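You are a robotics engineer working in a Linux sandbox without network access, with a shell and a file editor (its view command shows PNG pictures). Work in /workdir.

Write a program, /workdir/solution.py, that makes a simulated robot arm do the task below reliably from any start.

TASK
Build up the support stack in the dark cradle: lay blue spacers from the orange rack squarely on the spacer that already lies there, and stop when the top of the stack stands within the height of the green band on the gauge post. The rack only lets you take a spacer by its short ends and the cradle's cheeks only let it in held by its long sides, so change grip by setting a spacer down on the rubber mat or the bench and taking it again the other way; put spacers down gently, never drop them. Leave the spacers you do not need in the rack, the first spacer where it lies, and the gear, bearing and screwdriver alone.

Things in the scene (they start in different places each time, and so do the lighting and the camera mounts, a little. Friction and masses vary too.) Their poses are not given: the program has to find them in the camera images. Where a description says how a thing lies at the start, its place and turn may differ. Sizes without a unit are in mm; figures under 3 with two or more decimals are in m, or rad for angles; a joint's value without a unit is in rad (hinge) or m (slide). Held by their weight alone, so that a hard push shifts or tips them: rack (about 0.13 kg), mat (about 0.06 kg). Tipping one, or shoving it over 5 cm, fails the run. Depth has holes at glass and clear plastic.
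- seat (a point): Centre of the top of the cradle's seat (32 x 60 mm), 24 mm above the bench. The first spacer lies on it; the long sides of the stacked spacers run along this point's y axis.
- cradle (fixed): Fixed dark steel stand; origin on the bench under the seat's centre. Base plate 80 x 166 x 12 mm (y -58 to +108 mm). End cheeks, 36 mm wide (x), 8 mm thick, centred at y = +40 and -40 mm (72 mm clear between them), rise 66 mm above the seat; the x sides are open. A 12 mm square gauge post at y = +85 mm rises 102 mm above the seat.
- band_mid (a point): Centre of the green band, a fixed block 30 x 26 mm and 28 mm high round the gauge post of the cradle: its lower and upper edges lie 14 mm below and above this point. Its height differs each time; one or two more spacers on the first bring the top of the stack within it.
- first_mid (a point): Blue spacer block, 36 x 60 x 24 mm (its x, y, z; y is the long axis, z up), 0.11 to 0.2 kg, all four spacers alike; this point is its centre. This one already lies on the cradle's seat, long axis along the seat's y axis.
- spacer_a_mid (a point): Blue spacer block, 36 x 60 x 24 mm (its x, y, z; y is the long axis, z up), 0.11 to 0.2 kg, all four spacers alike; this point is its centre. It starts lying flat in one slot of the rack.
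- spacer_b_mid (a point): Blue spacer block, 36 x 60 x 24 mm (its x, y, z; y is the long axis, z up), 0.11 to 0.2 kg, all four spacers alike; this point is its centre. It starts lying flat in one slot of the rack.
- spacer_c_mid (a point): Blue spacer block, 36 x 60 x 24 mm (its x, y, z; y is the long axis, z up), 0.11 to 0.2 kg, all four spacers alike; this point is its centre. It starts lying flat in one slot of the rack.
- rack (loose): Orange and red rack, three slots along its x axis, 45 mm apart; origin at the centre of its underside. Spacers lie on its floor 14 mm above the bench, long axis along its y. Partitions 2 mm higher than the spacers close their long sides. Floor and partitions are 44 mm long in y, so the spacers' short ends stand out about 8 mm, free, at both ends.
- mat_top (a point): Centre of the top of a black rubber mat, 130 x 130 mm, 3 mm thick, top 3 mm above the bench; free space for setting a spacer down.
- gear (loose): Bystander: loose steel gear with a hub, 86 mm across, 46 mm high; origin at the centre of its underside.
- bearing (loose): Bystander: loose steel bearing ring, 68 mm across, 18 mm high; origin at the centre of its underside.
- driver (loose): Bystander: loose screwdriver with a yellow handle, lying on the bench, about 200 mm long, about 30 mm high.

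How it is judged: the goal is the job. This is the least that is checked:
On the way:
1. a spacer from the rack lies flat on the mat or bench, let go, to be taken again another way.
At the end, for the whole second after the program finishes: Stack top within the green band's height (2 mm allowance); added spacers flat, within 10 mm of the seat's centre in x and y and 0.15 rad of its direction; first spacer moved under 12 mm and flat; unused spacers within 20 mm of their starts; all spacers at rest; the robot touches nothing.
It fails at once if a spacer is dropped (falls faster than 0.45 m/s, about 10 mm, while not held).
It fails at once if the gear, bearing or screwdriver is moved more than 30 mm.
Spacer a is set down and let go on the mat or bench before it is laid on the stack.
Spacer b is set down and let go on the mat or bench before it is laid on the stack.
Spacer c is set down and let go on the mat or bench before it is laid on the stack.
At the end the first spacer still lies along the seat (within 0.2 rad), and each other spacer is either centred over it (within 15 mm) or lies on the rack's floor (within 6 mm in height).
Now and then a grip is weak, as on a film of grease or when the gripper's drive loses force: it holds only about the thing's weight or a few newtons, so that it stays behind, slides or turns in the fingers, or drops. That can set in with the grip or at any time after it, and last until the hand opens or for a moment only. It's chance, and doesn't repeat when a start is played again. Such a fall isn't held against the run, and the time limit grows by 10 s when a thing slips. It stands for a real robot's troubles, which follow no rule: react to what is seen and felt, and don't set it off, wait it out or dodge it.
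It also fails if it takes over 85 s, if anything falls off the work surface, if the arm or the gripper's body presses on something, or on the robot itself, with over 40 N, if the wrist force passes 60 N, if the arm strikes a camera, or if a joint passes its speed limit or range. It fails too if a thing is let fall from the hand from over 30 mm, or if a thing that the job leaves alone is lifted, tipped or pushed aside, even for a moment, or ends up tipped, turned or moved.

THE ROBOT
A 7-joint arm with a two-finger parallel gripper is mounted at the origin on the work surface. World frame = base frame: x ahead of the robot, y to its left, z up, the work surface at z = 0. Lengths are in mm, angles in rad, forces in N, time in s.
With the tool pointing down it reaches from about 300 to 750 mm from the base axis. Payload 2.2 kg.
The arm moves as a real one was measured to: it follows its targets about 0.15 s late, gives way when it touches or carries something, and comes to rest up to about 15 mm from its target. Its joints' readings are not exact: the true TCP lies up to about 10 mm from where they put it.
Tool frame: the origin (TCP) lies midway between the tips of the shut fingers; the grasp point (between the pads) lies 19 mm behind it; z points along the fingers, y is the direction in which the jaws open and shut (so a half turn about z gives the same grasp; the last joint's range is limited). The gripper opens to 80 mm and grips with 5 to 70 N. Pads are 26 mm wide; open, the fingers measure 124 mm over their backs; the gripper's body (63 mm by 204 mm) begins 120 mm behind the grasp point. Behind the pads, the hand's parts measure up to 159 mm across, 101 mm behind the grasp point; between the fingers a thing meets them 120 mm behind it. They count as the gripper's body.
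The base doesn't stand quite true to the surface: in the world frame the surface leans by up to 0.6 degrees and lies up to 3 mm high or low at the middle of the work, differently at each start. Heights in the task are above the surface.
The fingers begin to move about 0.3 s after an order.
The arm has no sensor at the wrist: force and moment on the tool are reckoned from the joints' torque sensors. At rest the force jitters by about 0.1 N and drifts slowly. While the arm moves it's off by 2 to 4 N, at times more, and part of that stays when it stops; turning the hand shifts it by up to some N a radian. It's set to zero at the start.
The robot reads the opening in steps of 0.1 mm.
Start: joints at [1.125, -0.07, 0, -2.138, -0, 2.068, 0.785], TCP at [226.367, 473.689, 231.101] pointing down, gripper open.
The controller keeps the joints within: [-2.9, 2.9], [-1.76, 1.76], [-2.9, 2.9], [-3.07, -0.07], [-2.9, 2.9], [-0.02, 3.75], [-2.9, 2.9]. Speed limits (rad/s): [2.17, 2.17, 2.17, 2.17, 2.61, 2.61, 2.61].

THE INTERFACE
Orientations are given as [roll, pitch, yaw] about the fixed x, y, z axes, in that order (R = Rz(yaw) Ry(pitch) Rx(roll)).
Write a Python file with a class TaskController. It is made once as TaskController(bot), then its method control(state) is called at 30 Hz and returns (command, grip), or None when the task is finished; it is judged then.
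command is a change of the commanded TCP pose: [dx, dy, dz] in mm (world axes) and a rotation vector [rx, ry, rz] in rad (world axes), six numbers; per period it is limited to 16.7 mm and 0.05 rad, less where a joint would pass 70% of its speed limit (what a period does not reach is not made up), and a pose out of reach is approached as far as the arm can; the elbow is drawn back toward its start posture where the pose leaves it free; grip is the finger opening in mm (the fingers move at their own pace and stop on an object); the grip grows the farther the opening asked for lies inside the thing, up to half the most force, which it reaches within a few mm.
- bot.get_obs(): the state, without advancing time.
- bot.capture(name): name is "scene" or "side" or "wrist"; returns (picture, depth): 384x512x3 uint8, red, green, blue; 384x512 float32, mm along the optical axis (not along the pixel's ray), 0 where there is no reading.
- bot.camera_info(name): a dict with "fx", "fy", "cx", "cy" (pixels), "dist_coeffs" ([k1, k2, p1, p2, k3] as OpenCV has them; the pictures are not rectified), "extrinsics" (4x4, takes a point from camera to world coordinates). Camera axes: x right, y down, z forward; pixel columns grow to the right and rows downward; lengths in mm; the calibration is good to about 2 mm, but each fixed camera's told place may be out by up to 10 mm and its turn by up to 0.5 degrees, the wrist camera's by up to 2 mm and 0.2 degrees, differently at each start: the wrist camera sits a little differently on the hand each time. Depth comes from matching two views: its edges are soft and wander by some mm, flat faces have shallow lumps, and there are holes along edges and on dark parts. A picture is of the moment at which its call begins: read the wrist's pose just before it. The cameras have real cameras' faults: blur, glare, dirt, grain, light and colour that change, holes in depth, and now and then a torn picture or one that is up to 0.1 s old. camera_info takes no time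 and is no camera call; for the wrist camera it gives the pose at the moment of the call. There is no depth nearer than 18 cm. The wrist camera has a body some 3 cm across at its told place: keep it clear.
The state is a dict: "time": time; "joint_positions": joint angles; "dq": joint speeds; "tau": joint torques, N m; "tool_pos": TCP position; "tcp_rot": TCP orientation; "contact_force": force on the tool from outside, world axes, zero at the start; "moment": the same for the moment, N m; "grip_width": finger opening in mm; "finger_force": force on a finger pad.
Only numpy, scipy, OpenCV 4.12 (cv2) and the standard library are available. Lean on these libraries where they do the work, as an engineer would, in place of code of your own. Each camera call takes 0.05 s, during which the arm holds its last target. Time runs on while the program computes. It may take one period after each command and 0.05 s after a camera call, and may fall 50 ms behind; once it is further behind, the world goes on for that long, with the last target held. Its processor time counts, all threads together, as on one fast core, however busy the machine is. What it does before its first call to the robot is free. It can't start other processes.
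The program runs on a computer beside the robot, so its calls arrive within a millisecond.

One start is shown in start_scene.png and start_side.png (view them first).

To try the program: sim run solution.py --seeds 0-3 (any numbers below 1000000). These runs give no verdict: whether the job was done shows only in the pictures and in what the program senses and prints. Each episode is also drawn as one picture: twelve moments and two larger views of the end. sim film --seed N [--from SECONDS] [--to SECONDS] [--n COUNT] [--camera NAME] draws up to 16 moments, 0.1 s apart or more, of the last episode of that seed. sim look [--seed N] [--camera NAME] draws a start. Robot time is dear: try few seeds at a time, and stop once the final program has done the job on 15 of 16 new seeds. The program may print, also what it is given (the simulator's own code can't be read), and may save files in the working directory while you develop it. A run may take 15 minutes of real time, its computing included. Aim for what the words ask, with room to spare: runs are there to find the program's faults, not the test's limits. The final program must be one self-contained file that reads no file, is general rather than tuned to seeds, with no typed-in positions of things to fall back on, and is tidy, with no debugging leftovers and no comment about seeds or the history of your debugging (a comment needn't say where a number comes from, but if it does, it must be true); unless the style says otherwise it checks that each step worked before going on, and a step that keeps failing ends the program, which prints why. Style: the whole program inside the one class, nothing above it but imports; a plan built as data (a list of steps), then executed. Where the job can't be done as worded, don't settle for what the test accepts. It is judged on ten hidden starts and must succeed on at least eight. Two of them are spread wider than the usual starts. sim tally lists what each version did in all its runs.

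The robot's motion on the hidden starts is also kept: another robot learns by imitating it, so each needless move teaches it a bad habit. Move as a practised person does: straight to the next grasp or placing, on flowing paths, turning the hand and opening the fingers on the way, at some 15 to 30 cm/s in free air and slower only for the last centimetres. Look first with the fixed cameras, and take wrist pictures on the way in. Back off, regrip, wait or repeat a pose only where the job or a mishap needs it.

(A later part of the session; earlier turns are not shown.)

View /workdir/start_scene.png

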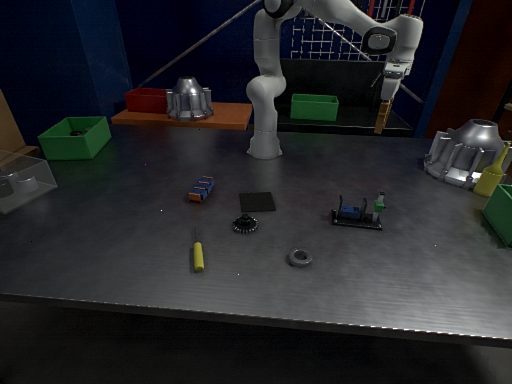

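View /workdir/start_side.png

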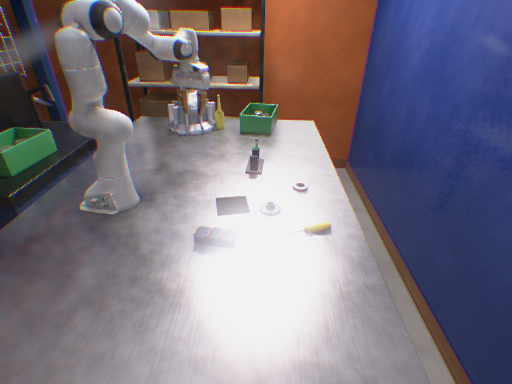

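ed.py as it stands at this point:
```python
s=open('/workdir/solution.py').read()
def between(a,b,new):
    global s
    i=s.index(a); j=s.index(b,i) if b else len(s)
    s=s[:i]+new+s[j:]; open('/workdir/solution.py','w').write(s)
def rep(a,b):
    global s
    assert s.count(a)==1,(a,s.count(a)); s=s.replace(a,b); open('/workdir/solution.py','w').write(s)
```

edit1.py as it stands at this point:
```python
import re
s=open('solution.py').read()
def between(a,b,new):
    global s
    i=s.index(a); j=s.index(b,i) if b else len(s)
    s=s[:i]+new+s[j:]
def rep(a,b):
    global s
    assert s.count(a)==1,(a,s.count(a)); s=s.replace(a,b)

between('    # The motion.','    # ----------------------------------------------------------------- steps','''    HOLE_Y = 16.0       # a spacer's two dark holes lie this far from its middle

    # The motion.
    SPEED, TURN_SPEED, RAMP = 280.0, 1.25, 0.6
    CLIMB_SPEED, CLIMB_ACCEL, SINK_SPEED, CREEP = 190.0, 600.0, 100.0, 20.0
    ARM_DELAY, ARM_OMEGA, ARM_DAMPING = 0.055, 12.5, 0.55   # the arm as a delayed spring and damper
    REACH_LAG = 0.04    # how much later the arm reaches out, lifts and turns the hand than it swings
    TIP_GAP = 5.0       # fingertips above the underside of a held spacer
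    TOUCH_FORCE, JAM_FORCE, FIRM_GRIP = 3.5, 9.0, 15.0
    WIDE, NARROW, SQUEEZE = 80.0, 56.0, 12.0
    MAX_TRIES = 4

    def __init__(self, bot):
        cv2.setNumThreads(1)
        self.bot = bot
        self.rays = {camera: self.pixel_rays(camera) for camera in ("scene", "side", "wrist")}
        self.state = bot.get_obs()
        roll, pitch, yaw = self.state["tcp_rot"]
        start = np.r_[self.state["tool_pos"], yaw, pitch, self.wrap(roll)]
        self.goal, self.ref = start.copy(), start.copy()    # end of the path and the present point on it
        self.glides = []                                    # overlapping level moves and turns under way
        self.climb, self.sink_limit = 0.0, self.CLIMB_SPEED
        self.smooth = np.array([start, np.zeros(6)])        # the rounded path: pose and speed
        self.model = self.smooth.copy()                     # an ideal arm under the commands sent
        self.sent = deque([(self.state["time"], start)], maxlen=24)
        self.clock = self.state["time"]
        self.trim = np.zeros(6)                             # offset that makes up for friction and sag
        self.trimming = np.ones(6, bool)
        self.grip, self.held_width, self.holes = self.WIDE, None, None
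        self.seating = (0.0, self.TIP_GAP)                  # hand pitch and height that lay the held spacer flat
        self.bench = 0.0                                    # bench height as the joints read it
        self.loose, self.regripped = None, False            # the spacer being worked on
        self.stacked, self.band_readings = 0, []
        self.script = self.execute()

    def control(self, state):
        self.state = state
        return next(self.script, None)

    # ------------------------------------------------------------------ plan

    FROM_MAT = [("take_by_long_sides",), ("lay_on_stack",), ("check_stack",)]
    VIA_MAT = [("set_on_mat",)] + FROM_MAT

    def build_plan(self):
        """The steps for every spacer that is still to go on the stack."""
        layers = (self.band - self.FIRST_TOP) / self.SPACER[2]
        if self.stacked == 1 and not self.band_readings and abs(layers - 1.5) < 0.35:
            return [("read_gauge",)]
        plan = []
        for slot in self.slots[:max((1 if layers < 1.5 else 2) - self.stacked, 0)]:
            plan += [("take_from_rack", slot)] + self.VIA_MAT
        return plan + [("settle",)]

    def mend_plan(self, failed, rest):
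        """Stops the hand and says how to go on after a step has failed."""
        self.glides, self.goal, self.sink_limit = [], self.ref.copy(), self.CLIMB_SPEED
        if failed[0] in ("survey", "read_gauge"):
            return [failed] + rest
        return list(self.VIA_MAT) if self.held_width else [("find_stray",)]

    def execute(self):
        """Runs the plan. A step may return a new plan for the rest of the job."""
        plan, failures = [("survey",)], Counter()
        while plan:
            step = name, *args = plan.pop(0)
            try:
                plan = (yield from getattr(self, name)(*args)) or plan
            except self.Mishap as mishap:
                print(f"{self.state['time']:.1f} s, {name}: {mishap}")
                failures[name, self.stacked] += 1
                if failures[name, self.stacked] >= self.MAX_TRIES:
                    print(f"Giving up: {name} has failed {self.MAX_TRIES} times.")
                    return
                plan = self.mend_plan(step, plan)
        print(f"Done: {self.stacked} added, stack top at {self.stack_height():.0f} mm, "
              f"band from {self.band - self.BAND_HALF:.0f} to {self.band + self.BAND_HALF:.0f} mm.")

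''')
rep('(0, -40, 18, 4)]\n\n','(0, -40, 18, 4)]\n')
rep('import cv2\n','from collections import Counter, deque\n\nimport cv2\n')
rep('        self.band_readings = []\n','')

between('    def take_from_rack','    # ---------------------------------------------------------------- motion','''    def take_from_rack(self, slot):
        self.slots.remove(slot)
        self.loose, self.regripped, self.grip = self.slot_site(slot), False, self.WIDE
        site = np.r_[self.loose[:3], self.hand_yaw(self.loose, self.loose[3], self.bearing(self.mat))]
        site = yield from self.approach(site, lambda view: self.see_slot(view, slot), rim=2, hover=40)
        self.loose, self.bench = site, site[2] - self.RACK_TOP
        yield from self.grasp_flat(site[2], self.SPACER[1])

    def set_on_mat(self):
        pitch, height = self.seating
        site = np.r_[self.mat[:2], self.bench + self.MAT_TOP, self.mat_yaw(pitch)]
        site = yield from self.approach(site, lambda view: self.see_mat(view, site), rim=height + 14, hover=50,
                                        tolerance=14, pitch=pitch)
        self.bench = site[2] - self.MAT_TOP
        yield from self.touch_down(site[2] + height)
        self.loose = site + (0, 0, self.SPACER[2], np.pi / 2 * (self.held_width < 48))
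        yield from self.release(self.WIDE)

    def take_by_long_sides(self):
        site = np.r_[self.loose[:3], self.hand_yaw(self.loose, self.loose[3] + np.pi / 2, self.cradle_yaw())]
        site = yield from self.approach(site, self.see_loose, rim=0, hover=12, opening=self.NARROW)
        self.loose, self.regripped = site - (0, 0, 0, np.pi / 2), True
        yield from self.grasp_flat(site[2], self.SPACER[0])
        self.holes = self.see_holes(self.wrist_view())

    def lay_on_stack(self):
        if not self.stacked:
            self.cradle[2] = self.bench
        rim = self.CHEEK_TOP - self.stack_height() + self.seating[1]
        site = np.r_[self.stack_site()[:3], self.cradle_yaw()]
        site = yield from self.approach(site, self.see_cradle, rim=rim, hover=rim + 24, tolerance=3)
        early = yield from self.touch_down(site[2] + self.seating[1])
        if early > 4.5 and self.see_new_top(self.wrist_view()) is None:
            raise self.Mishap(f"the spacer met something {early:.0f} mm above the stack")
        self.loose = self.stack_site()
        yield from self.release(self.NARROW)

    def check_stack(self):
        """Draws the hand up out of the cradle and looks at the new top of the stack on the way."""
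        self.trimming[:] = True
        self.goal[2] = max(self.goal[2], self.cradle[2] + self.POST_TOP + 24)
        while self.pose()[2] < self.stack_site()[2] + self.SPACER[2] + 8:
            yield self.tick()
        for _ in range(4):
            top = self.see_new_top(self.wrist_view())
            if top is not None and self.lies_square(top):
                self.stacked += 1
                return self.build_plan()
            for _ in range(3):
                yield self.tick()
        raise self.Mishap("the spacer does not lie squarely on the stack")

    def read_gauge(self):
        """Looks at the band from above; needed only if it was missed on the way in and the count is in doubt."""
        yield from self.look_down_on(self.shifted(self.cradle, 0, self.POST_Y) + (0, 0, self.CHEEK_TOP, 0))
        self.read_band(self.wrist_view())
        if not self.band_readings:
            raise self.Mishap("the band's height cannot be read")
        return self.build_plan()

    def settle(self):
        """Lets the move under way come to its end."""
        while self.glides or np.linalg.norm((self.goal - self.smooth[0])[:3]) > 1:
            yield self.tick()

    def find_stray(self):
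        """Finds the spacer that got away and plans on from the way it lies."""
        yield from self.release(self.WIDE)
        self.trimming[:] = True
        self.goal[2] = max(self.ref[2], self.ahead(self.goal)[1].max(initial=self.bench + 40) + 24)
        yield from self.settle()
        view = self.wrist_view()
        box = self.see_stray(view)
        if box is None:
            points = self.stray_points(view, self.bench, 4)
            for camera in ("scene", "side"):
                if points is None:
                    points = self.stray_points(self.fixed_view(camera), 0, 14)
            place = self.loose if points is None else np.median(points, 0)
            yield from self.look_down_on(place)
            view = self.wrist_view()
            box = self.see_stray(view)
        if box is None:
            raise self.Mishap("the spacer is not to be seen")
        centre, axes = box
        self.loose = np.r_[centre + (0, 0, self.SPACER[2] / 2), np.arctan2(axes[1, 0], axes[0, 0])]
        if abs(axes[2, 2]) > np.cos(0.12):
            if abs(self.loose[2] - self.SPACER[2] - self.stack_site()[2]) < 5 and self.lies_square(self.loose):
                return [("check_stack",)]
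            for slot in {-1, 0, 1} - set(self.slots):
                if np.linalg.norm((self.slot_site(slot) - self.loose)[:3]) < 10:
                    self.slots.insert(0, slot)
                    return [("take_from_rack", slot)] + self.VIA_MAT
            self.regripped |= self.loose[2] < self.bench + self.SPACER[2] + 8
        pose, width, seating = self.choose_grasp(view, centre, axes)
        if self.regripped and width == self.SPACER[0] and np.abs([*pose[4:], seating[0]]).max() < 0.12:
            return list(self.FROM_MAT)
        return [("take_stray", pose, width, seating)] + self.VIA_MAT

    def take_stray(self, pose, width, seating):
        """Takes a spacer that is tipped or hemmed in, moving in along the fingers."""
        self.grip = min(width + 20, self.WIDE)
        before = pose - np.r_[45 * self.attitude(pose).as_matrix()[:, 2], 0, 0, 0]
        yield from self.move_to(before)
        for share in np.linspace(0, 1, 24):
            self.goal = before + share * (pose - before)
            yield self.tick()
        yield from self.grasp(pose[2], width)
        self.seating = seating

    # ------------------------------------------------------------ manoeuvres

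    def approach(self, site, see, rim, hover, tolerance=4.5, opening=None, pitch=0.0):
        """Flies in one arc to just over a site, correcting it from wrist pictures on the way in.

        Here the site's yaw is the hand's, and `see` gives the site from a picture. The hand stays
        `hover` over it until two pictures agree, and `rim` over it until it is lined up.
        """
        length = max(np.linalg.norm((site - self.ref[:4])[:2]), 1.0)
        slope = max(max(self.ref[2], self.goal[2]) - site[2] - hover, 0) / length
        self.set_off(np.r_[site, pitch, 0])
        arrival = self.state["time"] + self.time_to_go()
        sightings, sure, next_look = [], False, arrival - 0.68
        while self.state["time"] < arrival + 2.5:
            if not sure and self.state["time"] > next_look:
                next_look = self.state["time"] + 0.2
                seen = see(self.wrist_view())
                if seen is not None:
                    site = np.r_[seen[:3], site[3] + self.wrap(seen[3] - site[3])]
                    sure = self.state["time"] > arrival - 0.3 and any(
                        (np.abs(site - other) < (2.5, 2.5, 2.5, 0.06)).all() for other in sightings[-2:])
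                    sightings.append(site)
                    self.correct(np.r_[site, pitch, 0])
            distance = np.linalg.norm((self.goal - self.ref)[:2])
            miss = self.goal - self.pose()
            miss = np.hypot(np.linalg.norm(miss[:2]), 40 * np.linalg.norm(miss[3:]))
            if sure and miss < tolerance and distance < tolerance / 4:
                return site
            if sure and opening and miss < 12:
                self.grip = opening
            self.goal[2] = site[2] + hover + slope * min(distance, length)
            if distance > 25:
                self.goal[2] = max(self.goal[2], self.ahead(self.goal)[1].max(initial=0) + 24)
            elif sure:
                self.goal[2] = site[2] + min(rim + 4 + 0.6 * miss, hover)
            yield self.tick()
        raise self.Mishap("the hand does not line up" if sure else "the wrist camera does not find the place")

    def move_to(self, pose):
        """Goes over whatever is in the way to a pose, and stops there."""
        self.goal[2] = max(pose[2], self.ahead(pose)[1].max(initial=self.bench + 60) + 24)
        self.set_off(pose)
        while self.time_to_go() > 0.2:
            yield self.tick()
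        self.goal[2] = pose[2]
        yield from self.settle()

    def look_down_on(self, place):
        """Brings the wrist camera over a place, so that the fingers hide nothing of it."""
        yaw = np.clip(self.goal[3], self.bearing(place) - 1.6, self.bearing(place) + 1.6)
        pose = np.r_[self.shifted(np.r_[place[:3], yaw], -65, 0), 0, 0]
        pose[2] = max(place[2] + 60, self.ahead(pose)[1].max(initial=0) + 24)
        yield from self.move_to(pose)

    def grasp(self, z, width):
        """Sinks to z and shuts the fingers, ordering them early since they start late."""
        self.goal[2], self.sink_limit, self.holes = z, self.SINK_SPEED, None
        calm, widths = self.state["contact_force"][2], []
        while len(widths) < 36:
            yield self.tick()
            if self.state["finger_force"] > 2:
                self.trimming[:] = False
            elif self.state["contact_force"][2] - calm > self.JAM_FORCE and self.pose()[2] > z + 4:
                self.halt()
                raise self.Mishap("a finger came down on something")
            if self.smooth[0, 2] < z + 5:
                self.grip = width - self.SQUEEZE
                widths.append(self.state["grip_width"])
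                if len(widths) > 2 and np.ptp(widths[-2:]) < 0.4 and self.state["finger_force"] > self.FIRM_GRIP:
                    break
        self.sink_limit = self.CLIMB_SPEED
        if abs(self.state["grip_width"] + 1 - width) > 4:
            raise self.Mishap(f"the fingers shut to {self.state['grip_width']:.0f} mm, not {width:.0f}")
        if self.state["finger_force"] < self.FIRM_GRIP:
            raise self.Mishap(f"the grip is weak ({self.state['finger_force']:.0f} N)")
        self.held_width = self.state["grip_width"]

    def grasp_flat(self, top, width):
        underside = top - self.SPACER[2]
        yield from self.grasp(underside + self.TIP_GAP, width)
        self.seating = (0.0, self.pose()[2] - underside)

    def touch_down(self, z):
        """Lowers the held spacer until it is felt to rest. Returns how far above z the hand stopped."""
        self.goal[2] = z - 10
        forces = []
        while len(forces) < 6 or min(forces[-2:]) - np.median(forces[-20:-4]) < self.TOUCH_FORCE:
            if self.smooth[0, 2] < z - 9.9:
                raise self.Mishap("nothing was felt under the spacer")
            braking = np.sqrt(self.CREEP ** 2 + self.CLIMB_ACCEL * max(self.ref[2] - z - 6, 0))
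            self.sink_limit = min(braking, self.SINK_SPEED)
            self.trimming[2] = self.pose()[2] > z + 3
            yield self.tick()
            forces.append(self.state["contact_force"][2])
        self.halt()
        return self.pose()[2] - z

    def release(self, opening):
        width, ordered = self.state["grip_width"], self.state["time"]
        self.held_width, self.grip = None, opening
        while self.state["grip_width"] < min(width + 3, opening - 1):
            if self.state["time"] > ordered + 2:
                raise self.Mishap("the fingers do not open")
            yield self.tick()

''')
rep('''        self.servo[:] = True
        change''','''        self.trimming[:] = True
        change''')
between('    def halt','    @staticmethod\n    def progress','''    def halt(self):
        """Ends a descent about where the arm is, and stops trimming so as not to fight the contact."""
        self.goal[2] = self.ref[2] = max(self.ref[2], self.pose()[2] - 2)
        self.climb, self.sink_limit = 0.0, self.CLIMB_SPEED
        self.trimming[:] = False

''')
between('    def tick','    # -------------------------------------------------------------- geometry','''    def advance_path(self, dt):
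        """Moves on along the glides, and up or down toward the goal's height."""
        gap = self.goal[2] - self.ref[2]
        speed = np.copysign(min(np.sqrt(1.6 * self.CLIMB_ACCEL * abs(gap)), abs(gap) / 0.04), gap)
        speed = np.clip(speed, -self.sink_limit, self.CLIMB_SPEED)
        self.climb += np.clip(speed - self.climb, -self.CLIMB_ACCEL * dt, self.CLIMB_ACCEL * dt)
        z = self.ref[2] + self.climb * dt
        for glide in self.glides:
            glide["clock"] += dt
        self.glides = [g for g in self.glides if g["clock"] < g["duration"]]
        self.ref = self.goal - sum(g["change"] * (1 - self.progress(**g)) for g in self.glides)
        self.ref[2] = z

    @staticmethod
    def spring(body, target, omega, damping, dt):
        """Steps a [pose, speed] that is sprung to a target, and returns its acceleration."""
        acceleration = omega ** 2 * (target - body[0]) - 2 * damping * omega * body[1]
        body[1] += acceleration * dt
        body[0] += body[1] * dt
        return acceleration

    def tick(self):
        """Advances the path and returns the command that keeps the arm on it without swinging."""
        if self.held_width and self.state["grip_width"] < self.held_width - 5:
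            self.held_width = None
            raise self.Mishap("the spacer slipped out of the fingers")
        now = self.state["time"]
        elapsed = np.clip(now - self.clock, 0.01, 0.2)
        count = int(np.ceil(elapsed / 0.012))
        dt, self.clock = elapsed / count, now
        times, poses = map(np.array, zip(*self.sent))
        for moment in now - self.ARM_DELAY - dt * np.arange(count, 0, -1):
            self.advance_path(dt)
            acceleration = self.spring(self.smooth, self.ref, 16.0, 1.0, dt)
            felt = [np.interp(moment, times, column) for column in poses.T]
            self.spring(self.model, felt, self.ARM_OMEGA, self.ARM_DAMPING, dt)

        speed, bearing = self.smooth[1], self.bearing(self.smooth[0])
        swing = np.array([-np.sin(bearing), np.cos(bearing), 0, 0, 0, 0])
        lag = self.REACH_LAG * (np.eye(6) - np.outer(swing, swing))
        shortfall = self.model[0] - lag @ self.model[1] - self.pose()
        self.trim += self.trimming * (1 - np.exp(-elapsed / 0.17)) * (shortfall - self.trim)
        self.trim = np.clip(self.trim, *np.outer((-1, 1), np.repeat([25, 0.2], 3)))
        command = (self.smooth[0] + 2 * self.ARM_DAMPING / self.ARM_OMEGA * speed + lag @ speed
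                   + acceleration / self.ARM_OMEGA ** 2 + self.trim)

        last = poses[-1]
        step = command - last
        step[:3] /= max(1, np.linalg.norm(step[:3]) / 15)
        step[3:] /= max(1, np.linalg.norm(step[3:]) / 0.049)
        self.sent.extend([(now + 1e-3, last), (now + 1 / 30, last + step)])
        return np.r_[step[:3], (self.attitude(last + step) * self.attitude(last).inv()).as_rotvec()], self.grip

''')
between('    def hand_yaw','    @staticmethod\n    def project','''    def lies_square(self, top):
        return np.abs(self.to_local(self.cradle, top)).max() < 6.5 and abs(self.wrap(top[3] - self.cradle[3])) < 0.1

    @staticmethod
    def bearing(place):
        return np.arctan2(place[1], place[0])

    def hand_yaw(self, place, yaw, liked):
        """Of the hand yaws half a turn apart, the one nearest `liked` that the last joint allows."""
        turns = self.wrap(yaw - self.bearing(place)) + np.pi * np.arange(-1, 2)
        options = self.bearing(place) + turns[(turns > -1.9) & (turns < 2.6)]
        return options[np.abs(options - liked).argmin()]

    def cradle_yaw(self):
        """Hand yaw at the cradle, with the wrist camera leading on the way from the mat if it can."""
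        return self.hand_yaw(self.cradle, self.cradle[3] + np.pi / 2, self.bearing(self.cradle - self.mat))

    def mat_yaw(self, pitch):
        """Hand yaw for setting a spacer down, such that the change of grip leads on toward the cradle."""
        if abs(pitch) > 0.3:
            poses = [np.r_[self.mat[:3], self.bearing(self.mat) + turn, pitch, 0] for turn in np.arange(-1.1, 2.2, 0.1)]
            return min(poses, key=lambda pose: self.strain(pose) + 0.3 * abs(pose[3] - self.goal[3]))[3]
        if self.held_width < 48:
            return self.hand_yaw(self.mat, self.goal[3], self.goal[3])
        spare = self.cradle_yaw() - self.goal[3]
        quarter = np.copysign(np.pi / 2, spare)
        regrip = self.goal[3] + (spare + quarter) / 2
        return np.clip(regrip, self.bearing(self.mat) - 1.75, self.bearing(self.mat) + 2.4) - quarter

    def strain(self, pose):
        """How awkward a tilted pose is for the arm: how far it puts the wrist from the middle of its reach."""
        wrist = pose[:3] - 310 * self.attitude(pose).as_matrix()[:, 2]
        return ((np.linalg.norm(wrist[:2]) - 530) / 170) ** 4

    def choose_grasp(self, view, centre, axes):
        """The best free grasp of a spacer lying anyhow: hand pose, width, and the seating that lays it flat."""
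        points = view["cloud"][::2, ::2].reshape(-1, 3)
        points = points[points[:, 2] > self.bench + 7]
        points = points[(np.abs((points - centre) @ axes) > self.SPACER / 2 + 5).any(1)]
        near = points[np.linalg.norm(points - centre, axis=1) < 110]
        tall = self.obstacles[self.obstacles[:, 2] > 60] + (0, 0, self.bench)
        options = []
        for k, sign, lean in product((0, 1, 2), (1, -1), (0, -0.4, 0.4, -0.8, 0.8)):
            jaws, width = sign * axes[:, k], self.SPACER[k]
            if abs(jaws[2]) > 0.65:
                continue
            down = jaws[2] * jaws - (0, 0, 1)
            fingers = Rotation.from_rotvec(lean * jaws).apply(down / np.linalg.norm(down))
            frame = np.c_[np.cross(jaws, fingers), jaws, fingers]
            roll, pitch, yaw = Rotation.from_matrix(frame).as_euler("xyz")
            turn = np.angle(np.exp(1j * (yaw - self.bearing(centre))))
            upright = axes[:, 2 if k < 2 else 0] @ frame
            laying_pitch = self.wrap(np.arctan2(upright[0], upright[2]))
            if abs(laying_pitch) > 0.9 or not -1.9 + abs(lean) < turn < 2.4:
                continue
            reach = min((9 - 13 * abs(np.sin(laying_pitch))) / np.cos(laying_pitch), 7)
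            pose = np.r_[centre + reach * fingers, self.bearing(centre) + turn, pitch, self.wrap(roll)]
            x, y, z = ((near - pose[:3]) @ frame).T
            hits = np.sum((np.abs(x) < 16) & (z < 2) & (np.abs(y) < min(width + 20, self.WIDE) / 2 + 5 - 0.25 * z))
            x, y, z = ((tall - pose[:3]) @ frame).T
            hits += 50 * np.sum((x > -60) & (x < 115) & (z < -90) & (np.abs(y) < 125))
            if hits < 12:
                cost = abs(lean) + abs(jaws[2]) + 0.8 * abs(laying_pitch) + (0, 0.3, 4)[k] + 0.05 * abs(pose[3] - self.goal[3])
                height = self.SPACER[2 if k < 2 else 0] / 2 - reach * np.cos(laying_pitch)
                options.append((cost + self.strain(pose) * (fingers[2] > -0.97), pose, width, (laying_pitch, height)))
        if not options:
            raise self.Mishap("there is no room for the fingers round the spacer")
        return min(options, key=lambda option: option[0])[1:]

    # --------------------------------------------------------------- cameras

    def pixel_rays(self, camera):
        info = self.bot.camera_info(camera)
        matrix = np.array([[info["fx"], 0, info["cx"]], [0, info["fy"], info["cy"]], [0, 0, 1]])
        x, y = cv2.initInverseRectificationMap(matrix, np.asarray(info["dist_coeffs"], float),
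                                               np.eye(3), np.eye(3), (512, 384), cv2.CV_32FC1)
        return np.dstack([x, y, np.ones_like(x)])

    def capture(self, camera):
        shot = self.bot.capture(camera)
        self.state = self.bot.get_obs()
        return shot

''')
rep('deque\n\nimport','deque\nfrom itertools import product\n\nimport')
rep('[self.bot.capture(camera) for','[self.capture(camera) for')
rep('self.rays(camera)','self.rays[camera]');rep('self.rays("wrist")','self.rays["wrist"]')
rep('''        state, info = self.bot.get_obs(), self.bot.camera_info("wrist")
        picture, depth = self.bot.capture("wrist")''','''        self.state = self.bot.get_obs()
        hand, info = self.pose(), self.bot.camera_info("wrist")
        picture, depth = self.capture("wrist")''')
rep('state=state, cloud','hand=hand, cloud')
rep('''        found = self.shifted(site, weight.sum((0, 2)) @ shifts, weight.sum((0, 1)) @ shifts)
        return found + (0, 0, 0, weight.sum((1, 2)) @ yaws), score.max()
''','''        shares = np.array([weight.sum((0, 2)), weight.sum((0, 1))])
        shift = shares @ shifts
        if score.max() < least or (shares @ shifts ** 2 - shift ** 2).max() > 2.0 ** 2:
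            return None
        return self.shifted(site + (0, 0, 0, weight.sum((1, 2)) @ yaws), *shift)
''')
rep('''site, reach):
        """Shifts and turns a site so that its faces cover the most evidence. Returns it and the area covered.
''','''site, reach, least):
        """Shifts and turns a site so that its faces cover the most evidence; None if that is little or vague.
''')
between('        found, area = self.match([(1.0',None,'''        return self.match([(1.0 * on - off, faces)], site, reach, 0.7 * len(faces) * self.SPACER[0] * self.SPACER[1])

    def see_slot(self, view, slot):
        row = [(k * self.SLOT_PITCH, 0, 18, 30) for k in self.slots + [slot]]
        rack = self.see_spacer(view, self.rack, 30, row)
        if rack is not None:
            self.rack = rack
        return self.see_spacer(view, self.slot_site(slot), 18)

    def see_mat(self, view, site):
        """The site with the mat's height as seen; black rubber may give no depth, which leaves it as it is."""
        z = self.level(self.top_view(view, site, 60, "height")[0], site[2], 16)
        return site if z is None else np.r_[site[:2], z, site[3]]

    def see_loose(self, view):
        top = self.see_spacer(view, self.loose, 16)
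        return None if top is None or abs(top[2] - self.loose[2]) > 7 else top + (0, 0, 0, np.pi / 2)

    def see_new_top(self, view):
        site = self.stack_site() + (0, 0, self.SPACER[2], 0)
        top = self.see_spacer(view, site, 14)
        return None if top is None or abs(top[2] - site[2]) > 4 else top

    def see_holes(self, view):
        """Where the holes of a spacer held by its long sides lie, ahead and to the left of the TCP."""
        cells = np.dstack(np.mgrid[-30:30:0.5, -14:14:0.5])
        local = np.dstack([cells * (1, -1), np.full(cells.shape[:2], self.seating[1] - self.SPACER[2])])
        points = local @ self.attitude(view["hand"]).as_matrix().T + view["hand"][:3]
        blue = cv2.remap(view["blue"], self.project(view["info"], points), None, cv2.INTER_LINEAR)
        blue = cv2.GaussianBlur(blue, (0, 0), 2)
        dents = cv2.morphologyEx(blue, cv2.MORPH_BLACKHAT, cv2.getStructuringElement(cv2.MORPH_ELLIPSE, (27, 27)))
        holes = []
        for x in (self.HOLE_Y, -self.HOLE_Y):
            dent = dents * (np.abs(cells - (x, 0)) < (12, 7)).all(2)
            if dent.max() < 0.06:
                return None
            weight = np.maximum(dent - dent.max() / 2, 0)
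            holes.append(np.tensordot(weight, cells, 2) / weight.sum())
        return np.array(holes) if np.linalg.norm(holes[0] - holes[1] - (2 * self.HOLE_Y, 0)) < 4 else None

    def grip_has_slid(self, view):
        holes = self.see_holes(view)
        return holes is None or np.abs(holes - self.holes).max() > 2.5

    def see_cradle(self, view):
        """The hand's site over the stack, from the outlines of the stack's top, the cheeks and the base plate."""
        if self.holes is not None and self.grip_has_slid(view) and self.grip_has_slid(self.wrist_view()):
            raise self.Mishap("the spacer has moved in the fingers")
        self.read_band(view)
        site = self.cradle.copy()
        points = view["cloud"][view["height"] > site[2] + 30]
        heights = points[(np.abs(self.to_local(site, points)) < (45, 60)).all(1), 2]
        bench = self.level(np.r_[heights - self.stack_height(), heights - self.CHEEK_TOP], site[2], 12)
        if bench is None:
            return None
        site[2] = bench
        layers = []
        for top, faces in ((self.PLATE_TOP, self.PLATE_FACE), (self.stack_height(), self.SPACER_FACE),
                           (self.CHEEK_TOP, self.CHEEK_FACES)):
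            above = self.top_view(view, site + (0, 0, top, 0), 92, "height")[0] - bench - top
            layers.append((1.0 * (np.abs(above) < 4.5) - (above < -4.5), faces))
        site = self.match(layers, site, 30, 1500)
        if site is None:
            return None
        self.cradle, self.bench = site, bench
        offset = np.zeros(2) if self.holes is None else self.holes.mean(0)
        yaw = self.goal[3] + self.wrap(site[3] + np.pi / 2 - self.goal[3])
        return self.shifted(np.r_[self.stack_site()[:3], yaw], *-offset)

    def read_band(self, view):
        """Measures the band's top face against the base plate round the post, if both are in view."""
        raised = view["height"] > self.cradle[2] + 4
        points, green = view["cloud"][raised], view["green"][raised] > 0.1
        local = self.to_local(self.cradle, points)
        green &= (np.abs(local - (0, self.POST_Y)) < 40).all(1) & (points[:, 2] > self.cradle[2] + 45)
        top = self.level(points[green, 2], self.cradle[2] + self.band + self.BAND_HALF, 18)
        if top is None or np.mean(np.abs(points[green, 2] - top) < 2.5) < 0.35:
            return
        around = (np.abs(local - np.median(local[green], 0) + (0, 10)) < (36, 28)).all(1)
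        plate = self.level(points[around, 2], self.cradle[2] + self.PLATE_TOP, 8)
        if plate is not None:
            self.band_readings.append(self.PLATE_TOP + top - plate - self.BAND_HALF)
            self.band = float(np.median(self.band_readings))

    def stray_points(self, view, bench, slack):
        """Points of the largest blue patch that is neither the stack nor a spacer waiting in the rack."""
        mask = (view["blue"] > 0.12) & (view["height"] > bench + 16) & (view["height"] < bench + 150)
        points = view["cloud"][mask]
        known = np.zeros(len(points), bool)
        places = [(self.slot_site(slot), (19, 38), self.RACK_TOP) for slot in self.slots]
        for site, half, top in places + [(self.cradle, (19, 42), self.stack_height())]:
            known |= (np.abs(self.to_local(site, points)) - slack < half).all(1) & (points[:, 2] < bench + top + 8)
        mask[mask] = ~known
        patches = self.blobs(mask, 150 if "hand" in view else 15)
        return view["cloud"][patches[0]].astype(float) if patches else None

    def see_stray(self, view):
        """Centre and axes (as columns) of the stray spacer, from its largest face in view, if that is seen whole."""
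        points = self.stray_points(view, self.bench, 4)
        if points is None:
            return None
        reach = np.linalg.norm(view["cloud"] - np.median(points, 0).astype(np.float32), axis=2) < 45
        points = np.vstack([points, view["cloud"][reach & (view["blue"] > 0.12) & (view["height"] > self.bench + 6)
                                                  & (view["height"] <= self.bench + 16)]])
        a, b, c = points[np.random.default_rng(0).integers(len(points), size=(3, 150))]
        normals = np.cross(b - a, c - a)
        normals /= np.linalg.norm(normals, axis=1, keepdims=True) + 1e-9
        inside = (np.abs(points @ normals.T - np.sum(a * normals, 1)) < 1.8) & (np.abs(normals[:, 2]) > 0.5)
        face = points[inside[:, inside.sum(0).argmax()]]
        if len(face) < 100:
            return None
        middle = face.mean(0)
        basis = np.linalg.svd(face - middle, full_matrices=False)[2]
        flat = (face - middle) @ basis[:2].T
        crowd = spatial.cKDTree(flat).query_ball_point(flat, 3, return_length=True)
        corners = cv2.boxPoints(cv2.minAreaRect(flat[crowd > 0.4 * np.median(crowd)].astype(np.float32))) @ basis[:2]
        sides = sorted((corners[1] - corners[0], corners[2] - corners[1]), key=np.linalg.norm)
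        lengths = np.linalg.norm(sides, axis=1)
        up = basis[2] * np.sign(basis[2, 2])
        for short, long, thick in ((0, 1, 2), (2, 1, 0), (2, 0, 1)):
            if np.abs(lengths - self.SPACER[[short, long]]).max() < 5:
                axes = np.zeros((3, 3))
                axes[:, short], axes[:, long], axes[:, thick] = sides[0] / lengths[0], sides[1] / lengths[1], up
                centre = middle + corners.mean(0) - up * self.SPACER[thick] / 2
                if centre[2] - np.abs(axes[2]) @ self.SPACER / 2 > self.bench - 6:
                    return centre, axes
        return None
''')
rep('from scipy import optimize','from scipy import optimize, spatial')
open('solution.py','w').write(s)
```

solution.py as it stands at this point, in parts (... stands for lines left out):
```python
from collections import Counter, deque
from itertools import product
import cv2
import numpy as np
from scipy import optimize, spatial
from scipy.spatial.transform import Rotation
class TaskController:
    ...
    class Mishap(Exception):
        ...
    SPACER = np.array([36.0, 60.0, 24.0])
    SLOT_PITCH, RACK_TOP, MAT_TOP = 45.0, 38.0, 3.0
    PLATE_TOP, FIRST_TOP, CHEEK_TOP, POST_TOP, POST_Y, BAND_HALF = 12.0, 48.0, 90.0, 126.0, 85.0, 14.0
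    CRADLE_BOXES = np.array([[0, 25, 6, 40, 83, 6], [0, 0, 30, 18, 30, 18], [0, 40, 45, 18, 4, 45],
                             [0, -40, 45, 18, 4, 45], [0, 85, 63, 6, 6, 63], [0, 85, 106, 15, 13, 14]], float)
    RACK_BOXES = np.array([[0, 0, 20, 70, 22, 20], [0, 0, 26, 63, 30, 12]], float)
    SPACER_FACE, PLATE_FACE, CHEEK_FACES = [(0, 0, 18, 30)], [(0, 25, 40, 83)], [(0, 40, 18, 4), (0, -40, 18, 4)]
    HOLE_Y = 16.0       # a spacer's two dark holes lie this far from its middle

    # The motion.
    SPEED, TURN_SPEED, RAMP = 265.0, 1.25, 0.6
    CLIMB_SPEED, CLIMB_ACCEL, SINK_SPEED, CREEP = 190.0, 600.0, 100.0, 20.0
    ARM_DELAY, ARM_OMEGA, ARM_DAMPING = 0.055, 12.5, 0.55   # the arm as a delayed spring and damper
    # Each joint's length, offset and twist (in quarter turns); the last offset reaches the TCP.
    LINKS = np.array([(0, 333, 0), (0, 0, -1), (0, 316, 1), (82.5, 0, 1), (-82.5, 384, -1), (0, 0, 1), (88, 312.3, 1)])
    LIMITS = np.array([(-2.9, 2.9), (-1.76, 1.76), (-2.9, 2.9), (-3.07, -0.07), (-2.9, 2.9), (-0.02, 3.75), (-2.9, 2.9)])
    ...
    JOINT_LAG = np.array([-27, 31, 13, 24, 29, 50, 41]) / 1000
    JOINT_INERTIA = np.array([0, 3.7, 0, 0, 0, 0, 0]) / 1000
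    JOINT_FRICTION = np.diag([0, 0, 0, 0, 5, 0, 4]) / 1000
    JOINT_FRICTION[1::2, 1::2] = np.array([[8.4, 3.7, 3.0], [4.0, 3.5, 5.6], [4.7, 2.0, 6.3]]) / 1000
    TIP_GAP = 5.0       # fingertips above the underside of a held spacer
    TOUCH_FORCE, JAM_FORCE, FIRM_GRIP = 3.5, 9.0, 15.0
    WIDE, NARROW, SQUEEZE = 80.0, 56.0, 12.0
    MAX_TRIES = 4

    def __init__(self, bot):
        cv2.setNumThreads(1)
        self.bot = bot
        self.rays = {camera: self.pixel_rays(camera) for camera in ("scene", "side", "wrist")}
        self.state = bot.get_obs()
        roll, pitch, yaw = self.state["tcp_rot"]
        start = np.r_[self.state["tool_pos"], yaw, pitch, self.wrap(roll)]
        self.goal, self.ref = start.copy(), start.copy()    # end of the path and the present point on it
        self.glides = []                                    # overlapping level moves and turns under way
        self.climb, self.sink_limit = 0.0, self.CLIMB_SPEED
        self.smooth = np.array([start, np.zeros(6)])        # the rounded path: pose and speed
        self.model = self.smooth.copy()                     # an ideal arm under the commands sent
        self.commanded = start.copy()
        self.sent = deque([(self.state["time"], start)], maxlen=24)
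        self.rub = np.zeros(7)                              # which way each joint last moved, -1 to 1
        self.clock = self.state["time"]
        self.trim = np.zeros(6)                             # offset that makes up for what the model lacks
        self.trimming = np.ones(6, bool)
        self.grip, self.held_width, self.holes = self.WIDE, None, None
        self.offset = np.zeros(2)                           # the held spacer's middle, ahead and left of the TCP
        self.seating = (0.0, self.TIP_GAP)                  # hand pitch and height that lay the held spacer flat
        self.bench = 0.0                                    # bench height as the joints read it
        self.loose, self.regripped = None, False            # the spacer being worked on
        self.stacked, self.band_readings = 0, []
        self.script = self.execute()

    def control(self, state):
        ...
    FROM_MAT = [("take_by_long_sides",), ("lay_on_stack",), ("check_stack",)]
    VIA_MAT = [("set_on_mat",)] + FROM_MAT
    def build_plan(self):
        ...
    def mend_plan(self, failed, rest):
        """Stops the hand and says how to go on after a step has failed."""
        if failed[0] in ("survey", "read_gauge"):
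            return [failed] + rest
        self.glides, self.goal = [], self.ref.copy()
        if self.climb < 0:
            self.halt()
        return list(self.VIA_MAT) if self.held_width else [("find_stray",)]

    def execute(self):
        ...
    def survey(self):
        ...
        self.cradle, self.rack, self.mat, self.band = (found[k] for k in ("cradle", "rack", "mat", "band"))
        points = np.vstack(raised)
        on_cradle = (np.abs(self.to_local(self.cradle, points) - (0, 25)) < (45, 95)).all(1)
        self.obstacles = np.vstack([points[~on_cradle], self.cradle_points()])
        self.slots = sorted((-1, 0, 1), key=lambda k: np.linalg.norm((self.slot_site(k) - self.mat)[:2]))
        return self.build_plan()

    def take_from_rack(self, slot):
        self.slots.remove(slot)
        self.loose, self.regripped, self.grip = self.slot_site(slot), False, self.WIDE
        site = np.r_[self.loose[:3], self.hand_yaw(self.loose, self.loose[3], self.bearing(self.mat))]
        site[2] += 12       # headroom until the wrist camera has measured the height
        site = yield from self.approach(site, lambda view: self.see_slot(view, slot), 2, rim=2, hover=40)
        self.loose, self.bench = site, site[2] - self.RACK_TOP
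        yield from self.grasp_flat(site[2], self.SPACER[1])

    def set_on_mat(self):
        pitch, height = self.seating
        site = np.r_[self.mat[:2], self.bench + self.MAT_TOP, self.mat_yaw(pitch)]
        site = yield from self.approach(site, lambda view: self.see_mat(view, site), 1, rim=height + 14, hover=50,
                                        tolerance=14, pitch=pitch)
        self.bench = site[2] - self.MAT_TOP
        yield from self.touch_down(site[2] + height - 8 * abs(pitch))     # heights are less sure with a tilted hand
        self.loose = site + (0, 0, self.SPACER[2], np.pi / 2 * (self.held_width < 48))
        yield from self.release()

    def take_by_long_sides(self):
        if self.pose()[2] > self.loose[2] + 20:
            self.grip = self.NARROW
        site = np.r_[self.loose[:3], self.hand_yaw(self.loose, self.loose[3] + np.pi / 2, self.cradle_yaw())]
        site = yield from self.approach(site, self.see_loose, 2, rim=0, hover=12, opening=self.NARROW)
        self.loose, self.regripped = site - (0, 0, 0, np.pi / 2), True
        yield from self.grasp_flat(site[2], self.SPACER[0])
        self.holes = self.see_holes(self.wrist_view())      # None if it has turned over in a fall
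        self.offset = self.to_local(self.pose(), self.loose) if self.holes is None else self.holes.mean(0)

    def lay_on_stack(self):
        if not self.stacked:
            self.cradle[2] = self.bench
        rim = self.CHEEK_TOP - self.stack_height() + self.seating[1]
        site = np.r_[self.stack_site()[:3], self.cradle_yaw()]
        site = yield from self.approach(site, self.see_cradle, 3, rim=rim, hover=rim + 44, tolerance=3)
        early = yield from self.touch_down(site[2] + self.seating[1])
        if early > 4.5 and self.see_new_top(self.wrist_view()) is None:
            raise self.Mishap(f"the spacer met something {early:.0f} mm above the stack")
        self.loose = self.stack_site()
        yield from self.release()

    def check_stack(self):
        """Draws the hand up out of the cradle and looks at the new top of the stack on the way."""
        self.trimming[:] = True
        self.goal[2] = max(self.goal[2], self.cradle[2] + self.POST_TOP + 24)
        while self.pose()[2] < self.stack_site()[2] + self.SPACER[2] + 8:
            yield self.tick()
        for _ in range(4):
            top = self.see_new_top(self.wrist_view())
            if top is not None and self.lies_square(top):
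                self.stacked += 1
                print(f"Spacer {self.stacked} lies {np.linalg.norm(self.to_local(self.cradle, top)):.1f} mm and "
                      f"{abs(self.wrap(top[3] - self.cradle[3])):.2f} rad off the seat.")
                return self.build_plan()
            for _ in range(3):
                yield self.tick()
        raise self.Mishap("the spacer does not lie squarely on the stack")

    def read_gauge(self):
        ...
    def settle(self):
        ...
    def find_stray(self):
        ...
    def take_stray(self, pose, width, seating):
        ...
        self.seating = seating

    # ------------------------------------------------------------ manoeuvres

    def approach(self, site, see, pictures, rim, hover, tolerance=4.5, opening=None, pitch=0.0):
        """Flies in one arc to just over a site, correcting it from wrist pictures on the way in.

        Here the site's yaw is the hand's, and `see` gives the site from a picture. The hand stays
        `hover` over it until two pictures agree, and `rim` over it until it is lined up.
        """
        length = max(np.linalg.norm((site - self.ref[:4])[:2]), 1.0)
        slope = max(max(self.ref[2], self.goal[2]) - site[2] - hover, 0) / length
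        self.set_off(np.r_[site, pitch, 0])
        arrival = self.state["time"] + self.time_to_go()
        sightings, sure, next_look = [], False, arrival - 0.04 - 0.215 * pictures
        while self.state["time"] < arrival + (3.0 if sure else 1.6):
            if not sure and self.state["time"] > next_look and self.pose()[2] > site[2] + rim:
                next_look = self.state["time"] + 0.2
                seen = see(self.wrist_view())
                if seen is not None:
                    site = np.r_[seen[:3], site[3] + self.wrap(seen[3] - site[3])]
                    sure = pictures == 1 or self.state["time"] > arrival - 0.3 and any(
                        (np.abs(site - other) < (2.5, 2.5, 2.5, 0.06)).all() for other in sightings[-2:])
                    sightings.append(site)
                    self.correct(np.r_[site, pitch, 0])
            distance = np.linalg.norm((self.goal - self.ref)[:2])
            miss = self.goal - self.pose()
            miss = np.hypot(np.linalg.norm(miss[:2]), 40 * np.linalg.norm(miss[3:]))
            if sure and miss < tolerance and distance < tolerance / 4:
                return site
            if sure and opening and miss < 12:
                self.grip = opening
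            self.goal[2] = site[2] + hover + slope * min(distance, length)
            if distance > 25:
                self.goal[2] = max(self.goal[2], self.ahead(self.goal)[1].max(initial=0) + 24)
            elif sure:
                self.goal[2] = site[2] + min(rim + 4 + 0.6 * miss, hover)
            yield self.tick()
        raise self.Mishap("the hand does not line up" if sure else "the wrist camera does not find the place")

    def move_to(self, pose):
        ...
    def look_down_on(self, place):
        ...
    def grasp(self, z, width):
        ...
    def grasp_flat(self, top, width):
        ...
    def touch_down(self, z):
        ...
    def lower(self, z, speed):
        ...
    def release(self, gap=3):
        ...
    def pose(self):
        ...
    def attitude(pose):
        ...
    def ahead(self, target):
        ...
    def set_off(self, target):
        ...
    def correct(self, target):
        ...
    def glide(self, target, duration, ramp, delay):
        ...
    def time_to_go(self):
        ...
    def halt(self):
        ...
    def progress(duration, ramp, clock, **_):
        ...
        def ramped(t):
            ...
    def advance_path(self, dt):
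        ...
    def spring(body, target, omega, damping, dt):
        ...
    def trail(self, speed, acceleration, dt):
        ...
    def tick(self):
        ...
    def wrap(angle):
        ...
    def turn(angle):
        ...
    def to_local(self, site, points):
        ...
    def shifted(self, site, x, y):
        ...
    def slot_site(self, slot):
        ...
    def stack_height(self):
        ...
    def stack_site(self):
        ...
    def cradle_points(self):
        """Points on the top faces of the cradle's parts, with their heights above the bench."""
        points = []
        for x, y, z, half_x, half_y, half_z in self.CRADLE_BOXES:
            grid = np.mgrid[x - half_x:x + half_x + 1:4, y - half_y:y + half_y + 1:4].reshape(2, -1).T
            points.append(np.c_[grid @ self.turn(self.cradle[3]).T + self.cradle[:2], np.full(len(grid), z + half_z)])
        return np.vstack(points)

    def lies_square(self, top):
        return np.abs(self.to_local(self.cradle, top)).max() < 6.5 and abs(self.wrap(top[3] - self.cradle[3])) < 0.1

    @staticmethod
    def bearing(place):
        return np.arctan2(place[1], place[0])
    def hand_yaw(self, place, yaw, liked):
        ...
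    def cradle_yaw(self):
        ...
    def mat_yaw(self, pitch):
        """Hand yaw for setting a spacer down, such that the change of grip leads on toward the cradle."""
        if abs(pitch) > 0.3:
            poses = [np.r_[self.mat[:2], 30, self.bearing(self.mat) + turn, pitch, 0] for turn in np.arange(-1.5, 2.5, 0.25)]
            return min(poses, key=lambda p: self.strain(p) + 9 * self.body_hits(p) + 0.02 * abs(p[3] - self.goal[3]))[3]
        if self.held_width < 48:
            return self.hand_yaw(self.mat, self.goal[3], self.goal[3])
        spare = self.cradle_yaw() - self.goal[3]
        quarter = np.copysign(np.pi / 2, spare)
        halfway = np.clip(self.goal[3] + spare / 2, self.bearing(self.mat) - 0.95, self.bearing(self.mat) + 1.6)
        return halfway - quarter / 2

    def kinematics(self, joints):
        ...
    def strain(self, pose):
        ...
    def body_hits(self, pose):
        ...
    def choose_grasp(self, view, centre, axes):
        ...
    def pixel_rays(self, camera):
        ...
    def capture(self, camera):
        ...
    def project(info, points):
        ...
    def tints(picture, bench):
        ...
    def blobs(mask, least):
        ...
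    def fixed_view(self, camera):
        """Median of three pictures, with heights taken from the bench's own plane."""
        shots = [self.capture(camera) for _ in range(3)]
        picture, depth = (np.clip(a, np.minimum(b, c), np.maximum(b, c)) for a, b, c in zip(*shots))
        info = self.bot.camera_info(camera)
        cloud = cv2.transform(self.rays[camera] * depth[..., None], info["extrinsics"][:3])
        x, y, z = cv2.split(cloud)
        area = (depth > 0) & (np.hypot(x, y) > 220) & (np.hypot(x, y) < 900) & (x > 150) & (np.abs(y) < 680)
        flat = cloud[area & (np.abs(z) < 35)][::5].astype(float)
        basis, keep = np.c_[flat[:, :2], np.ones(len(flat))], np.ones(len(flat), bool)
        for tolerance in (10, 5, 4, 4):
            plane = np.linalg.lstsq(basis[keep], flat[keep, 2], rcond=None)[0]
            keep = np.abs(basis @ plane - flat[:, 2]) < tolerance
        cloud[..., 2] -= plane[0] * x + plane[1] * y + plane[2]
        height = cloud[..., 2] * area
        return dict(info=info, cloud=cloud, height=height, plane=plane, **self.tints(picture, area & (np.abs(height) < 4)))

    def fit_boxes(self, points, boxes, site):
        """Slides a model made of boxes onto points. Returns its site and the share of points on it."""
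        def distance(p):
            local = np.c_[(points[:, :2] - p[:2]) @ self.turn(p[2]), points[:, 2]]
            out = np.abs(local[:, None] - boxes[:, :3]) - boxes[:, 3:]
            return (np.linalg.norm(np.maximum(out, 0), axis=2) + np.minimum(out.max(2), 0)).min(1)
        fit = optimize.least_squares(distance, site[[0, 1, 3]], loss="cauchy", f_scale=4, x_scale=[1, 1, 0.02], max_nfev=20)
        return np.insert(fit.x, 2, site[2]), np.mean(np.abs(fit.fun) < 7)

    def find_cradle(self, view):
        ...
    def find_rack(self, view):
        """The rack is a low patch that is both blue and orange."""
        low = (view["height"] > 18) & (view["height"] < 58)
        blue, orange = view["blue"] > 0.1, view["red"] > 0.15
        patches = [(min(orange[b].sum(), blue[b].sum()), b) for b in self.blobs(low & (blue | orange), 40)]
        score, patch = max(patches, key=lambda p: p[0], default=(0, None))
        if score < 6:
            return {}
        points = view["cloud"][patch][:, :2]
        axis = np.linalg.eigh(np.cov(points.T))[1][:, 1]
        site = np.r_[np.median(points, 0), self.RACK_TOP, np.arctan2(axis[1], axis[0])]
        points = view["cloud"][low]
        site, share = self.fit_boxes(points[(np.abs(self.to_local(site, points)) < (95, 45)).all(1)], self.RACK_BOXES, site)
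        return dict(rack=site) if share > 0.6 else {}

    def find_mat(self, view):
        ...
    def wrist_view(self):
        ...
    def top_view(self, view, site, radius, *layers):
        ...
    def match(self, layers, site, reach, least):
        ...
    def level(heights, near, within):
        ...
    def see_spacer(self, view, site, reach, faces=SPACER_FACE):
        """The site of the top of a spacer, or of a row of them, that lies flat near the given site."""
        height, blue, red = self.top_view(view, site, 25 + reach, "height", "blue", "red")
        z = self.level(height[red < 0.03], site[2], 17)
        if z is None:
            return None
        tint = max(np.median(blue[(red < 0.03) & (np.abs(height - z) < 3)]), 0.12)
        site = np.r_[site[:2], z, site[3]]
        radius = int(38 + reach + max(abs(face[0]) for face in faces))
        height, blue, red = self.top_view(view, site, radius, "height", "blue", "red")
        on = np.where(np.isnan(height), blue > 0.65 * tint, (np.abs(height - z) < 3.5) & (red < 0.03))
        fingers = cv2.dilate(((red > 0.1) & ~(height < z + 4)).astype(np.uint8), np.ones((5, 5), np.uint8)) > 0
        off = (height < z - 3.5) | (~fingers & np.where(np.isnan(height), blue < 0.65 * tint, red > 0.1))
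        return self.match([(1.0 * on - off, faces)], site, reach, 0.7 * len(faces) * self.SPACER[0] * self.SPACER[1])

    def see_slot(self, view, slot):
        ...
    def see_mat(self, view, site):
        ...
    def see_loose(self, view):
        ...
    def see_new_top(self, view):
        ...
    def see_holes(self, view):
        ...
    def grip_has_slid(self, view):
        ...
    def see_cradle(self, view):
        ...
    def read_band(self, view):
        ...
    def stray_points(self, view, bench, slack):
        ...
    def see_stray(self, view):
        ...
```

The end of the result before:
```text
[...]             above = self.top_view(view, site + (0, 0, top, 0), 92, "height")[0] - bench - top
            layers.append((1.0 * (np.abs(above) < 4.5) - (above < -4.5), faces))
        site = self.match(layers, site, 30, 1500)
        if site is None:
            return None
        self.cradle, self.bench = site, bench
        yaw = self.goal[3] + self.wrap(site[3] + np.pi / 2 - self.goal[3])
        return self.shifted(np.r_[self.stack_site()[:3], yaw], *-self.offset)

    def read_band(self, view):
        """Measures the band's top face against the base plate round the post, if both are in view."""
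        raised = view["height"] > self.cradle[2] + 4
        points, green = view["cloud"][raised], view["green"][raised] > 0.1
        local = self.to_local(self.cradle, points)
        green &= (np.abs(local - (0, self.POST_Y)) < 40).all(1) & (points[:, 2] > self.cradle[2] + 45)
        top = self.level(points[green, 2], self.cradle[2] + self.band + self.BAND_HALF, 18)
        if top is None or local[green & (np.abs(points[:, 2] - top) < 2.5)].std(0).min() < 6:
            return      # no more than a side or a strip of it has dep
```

```bash
cd /workdir; python3 - <<'EOF'
from ed import *
rep('site[2], 17)','site[2], 12 + reach // 3)')
rep('self.glides, self.goal = [], self.ref.copy()','self.glides, self.goal, self.sink_limit = [], self.ref.copy(), self.CLIMB_SPEED')
between('    # The motion.','    def __init__','''    # The arm: each joint's length, offset and twist (in quarter turns); the last offset reaches the TCP.
    LINKS = np.array([(0, 333, 0), (0, 0, -1), (0, 316, 1), (82.5, 0, 1), (-82.5, 384, -1), (0, 0, 1), (88, 312.3, 1)])
    LIMITS = np.array([(-2.9, 2.9), (-1.76, 1.76), (-2.9, 2.9), (-3.07, -0.07),
                       (-2.9, 2.9), (-0.02, 3.75), (-2.9, 2.9)])
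    ARM_DELAY, ARM_OMEGA, ARM_DAMPING = 0.055, 12.5, 0.55   # it follows like a delayed spring and damper
    # How far each joint trails that model: by its speed, by its acceleration, and by the joints' friction.
    JOINT_LAG = np.array([-27, 31, 13, 24, 29, 50, 41]) / 1000
    JOINT_INERTIA = np.array([0, 3.7, 0, 0, 0, 0, 0]) / 1000
    JOINT_FRICTION = np.diag([0, 0, 0, 0, 5, 0, 4]) / 1000
    JOINT_FRICTION[1::2, 1::2] = np.array([[8.4, 3.7, 3.0], [4.0, 3.5, 5.6], [4.7, 2.0, 6.3]]) / 1000

    # The handling.
    SPEED, TURN_SPEED, RAMP = 265.0, 1.25, 0.6
    CLIMB_SPEED, CLIMB_ACCEL, SINK_SPEED, CREEP = 190.0, 600.0, 100.0, 20.0
    CLEARANCE = 24.0    # fingertips above whatever they pass over
    TIP_GAP = 5.0       # fingertips above the underside of a held spacer
    TOUCH_FORCE, JAM_FORCE, FIRM_GRIP = 3.5, 9.0, 15.0
    WIDE, NARROW, SQUEEZE = 80.0, 56.0, 12.0
    MAX_TRIES = 4

''')
import ed
ed.s=ed.s.replace(') + 24)',') + self.CLEARANCE)').replace('POST_TOP + 24','POST_TOP + self.CLEARANCE').replace('self.held_width < 48','self.held_by_long_sides()')
rep('np.pi / 2 * (self.held_by_long_sides())','np.pi / 2 * self.held_by_long_sides()')
rep('''    def lies_square(''','''    def held_by_long_sides(self):
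        return self.held_width < self.SPACER[:2].mean()

    def lies_square(''')
rep('''            poses = [np.r_[self.mat[:2], 30, self.bearing(self.mat) + turn, pitch, 0] for turn in np.arange(-1.5, 2.5, 0.25)]
''','''            yaws = self.bearing(self.mat) + np.arange(-1.5, 2.5, 0.25)
            poses = [np.r_[self.mat[:2], 30, yaw, pitch, 0] for yaw in yaws]
''')
rep('''        return dict(info=info, cloud=cloud, height=height, plane=plane, **self.tints(picture, area & (np.abs(height) < 4)))''',
'''        bench = area & (np.abs(height) < 4)
        return dict(info=info, cloud=cloud, height=height, plane=plane, **self.tints(picture, bench))''')
rep('f_scale=4, x_scale','f_scale=4,\n                                     x_scale')
rep('''        site, share = self.fit_boxes(points[(np.abs(self.to_local(site, points)) < (95, 45)).all(1)], self''','''        points = points[(np.abs(self.to_local(site, points)) < (95, 45)).all(1)]
        site, share = self.fit_boxes(points, self''')
for n,d in (('take_from_rack(self, slot)','Takes the spacer in a slot by its short ends.'),('set_on_mat(self)','Lays the held spacer flat on the middle of the mat and lets go.'),('take_by_long_sides(self)','Turns the hand across the loose spacer, takes it, and notes where it sits in the fingers.'),('lay_on_stack(self)','Lowers the spacer between the cheeks and lets go once it rests on the stack.')):
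    rep(f'    def {n}:\n',f'    def {n}:\n        """{d}"""\n')
rep('''        Here the site's yaw is the hand's, and `see` gives the site from a picture. The hand stays
        `hover` over it until two pictures agree, and `rim` over it until it is lined up.''','''        Here the site's yaw is the hand's, and `see` gives the site from a picture. The hand stays
        `hover` over it until it is sure of it (with several `pictures`, two must agree), and
        clear of the `rim` round it until it is lined up. Returns the corrected site.''')
EOF
awk 'length>120{print FILENAME":"FNR": "length}' solution.py; sim run solution.py --seeds 100-107 | tee r1.txt | grep -v -e printed -e drawn
```

```text
seed 100: ran (15.34 s, 0.23 s of it while the program computed)
  peaks (forces smoothed over 0.04 s; joint_speed as a share of its limit): {'wrist_N': 5.22, 'joint_speed': 0.48}
    Spacer 1 lies 1.8 mm and 0.01 rad off the seat.
    Done: 1 added, stack top at 72 mm, band from 64 to 92 mm.
seed 101: ran (34.03 s, 0.22 s of it while the program computed)
  peaks (forces smoothed over 0.04 s; joint_speed as a share of its limit): {'wrist_N': 7.77, 'joint_speed': 0.47}
    5.3 s, set_on_mat: the spacer slipped out of the fingers
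    Spacer 1 lies 2.0 mm and 0.03 rad off the seat.
    Spacer 2 lies 3.1 mm and 0.00 rad off the seat.
    Done: 2 added, stack top at 96 mm, band from 78 to 106 mm.
seed 102: ran (14.87 s, 0.23 s of it while the program computed)
  peaks (forces smoothed over 0.04 s; joint_speed as a share of its limit): {'wrist_N': 5.51, 'joint_speed': 0.48}
    Spacer 1 lies 0.1 mm and 0.01 rad off the seat.
    Done: 1 added, stack top at 72 mm, band from 66 to 94 mm.
seed 103: ran (30.41 s, 0.23 s of it while the program computed)
  peaks (forces smoothed over 0.04 s; joint_speed as a share of its limit): {'wrist_N': 9.7, 'joint_speed': 0.48}
    Spacer 1 lies 0.6 mm and 0.00 rad off the seat.
    Spacer 2 lies 2.9 mm and 0.01 rad off the seat.
    Done: 2 added, stack top at 96 mm, band from 81 to 109 mm.
seed 104: ran (26.84 s, 0.21 s of it while the program computed)
  peaks (forces smoothed over 0.04 s; joint_speed as a share of its limit): {'wrist_N': 6.54, 'joint_speed': 0.49}
    Spacer 1 lies 1.4 mm and 0.00 rad off the seat.
    Spacer 2 lies 1.9 mm and 0.01 rad off the seat.
    Done: 2 added, stack top at 96 mm, band from 73 to 101 mm.
seed 105: ran (28.88 s, 0.2 s of it while the program computed)
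  peaks (forces smoothed over 0.04 s; joint_speed as a share of its limit): {'wrist_N': 8.85, 'joint_speed': 0.49}
    Spacer 1 lies 1.1 mm and 0.00 rad off the seat.
    Spacer 2 lies 3.0 mm and 0.01 rad off the seat.
    Done: 2 added, stack top at 96 mm, band from 80 to 108 mm.
seed 106: ran (16.5 s, 0.18 s of it while the program computed)
  peaks (forces smoothed over 0.04 s; joint_speed as a share of its limit): {'wrist_N': 5.18, 'joint_speed': 0.48}
    Spacer 1 lies 2.7 mm and 0.01 rad off the seat.
    Done: 1 added, stack top at 72 mm, band from 55 to 83 mm.
seed 107: ran (14.84 s, 0.19 s of it while the program computed)
  peaks (forces smoothed over 0.04 s; joint_speed as a share of its limit): {'wrist_N': 8.41, 'joint_speed': 0.48}
    Spacer 1 lies 2.3 mm and 0.04 rad off the seat.
    Done: 1 added, stack top at 72 mm, band from 59 to 87 mm.
8 run
```

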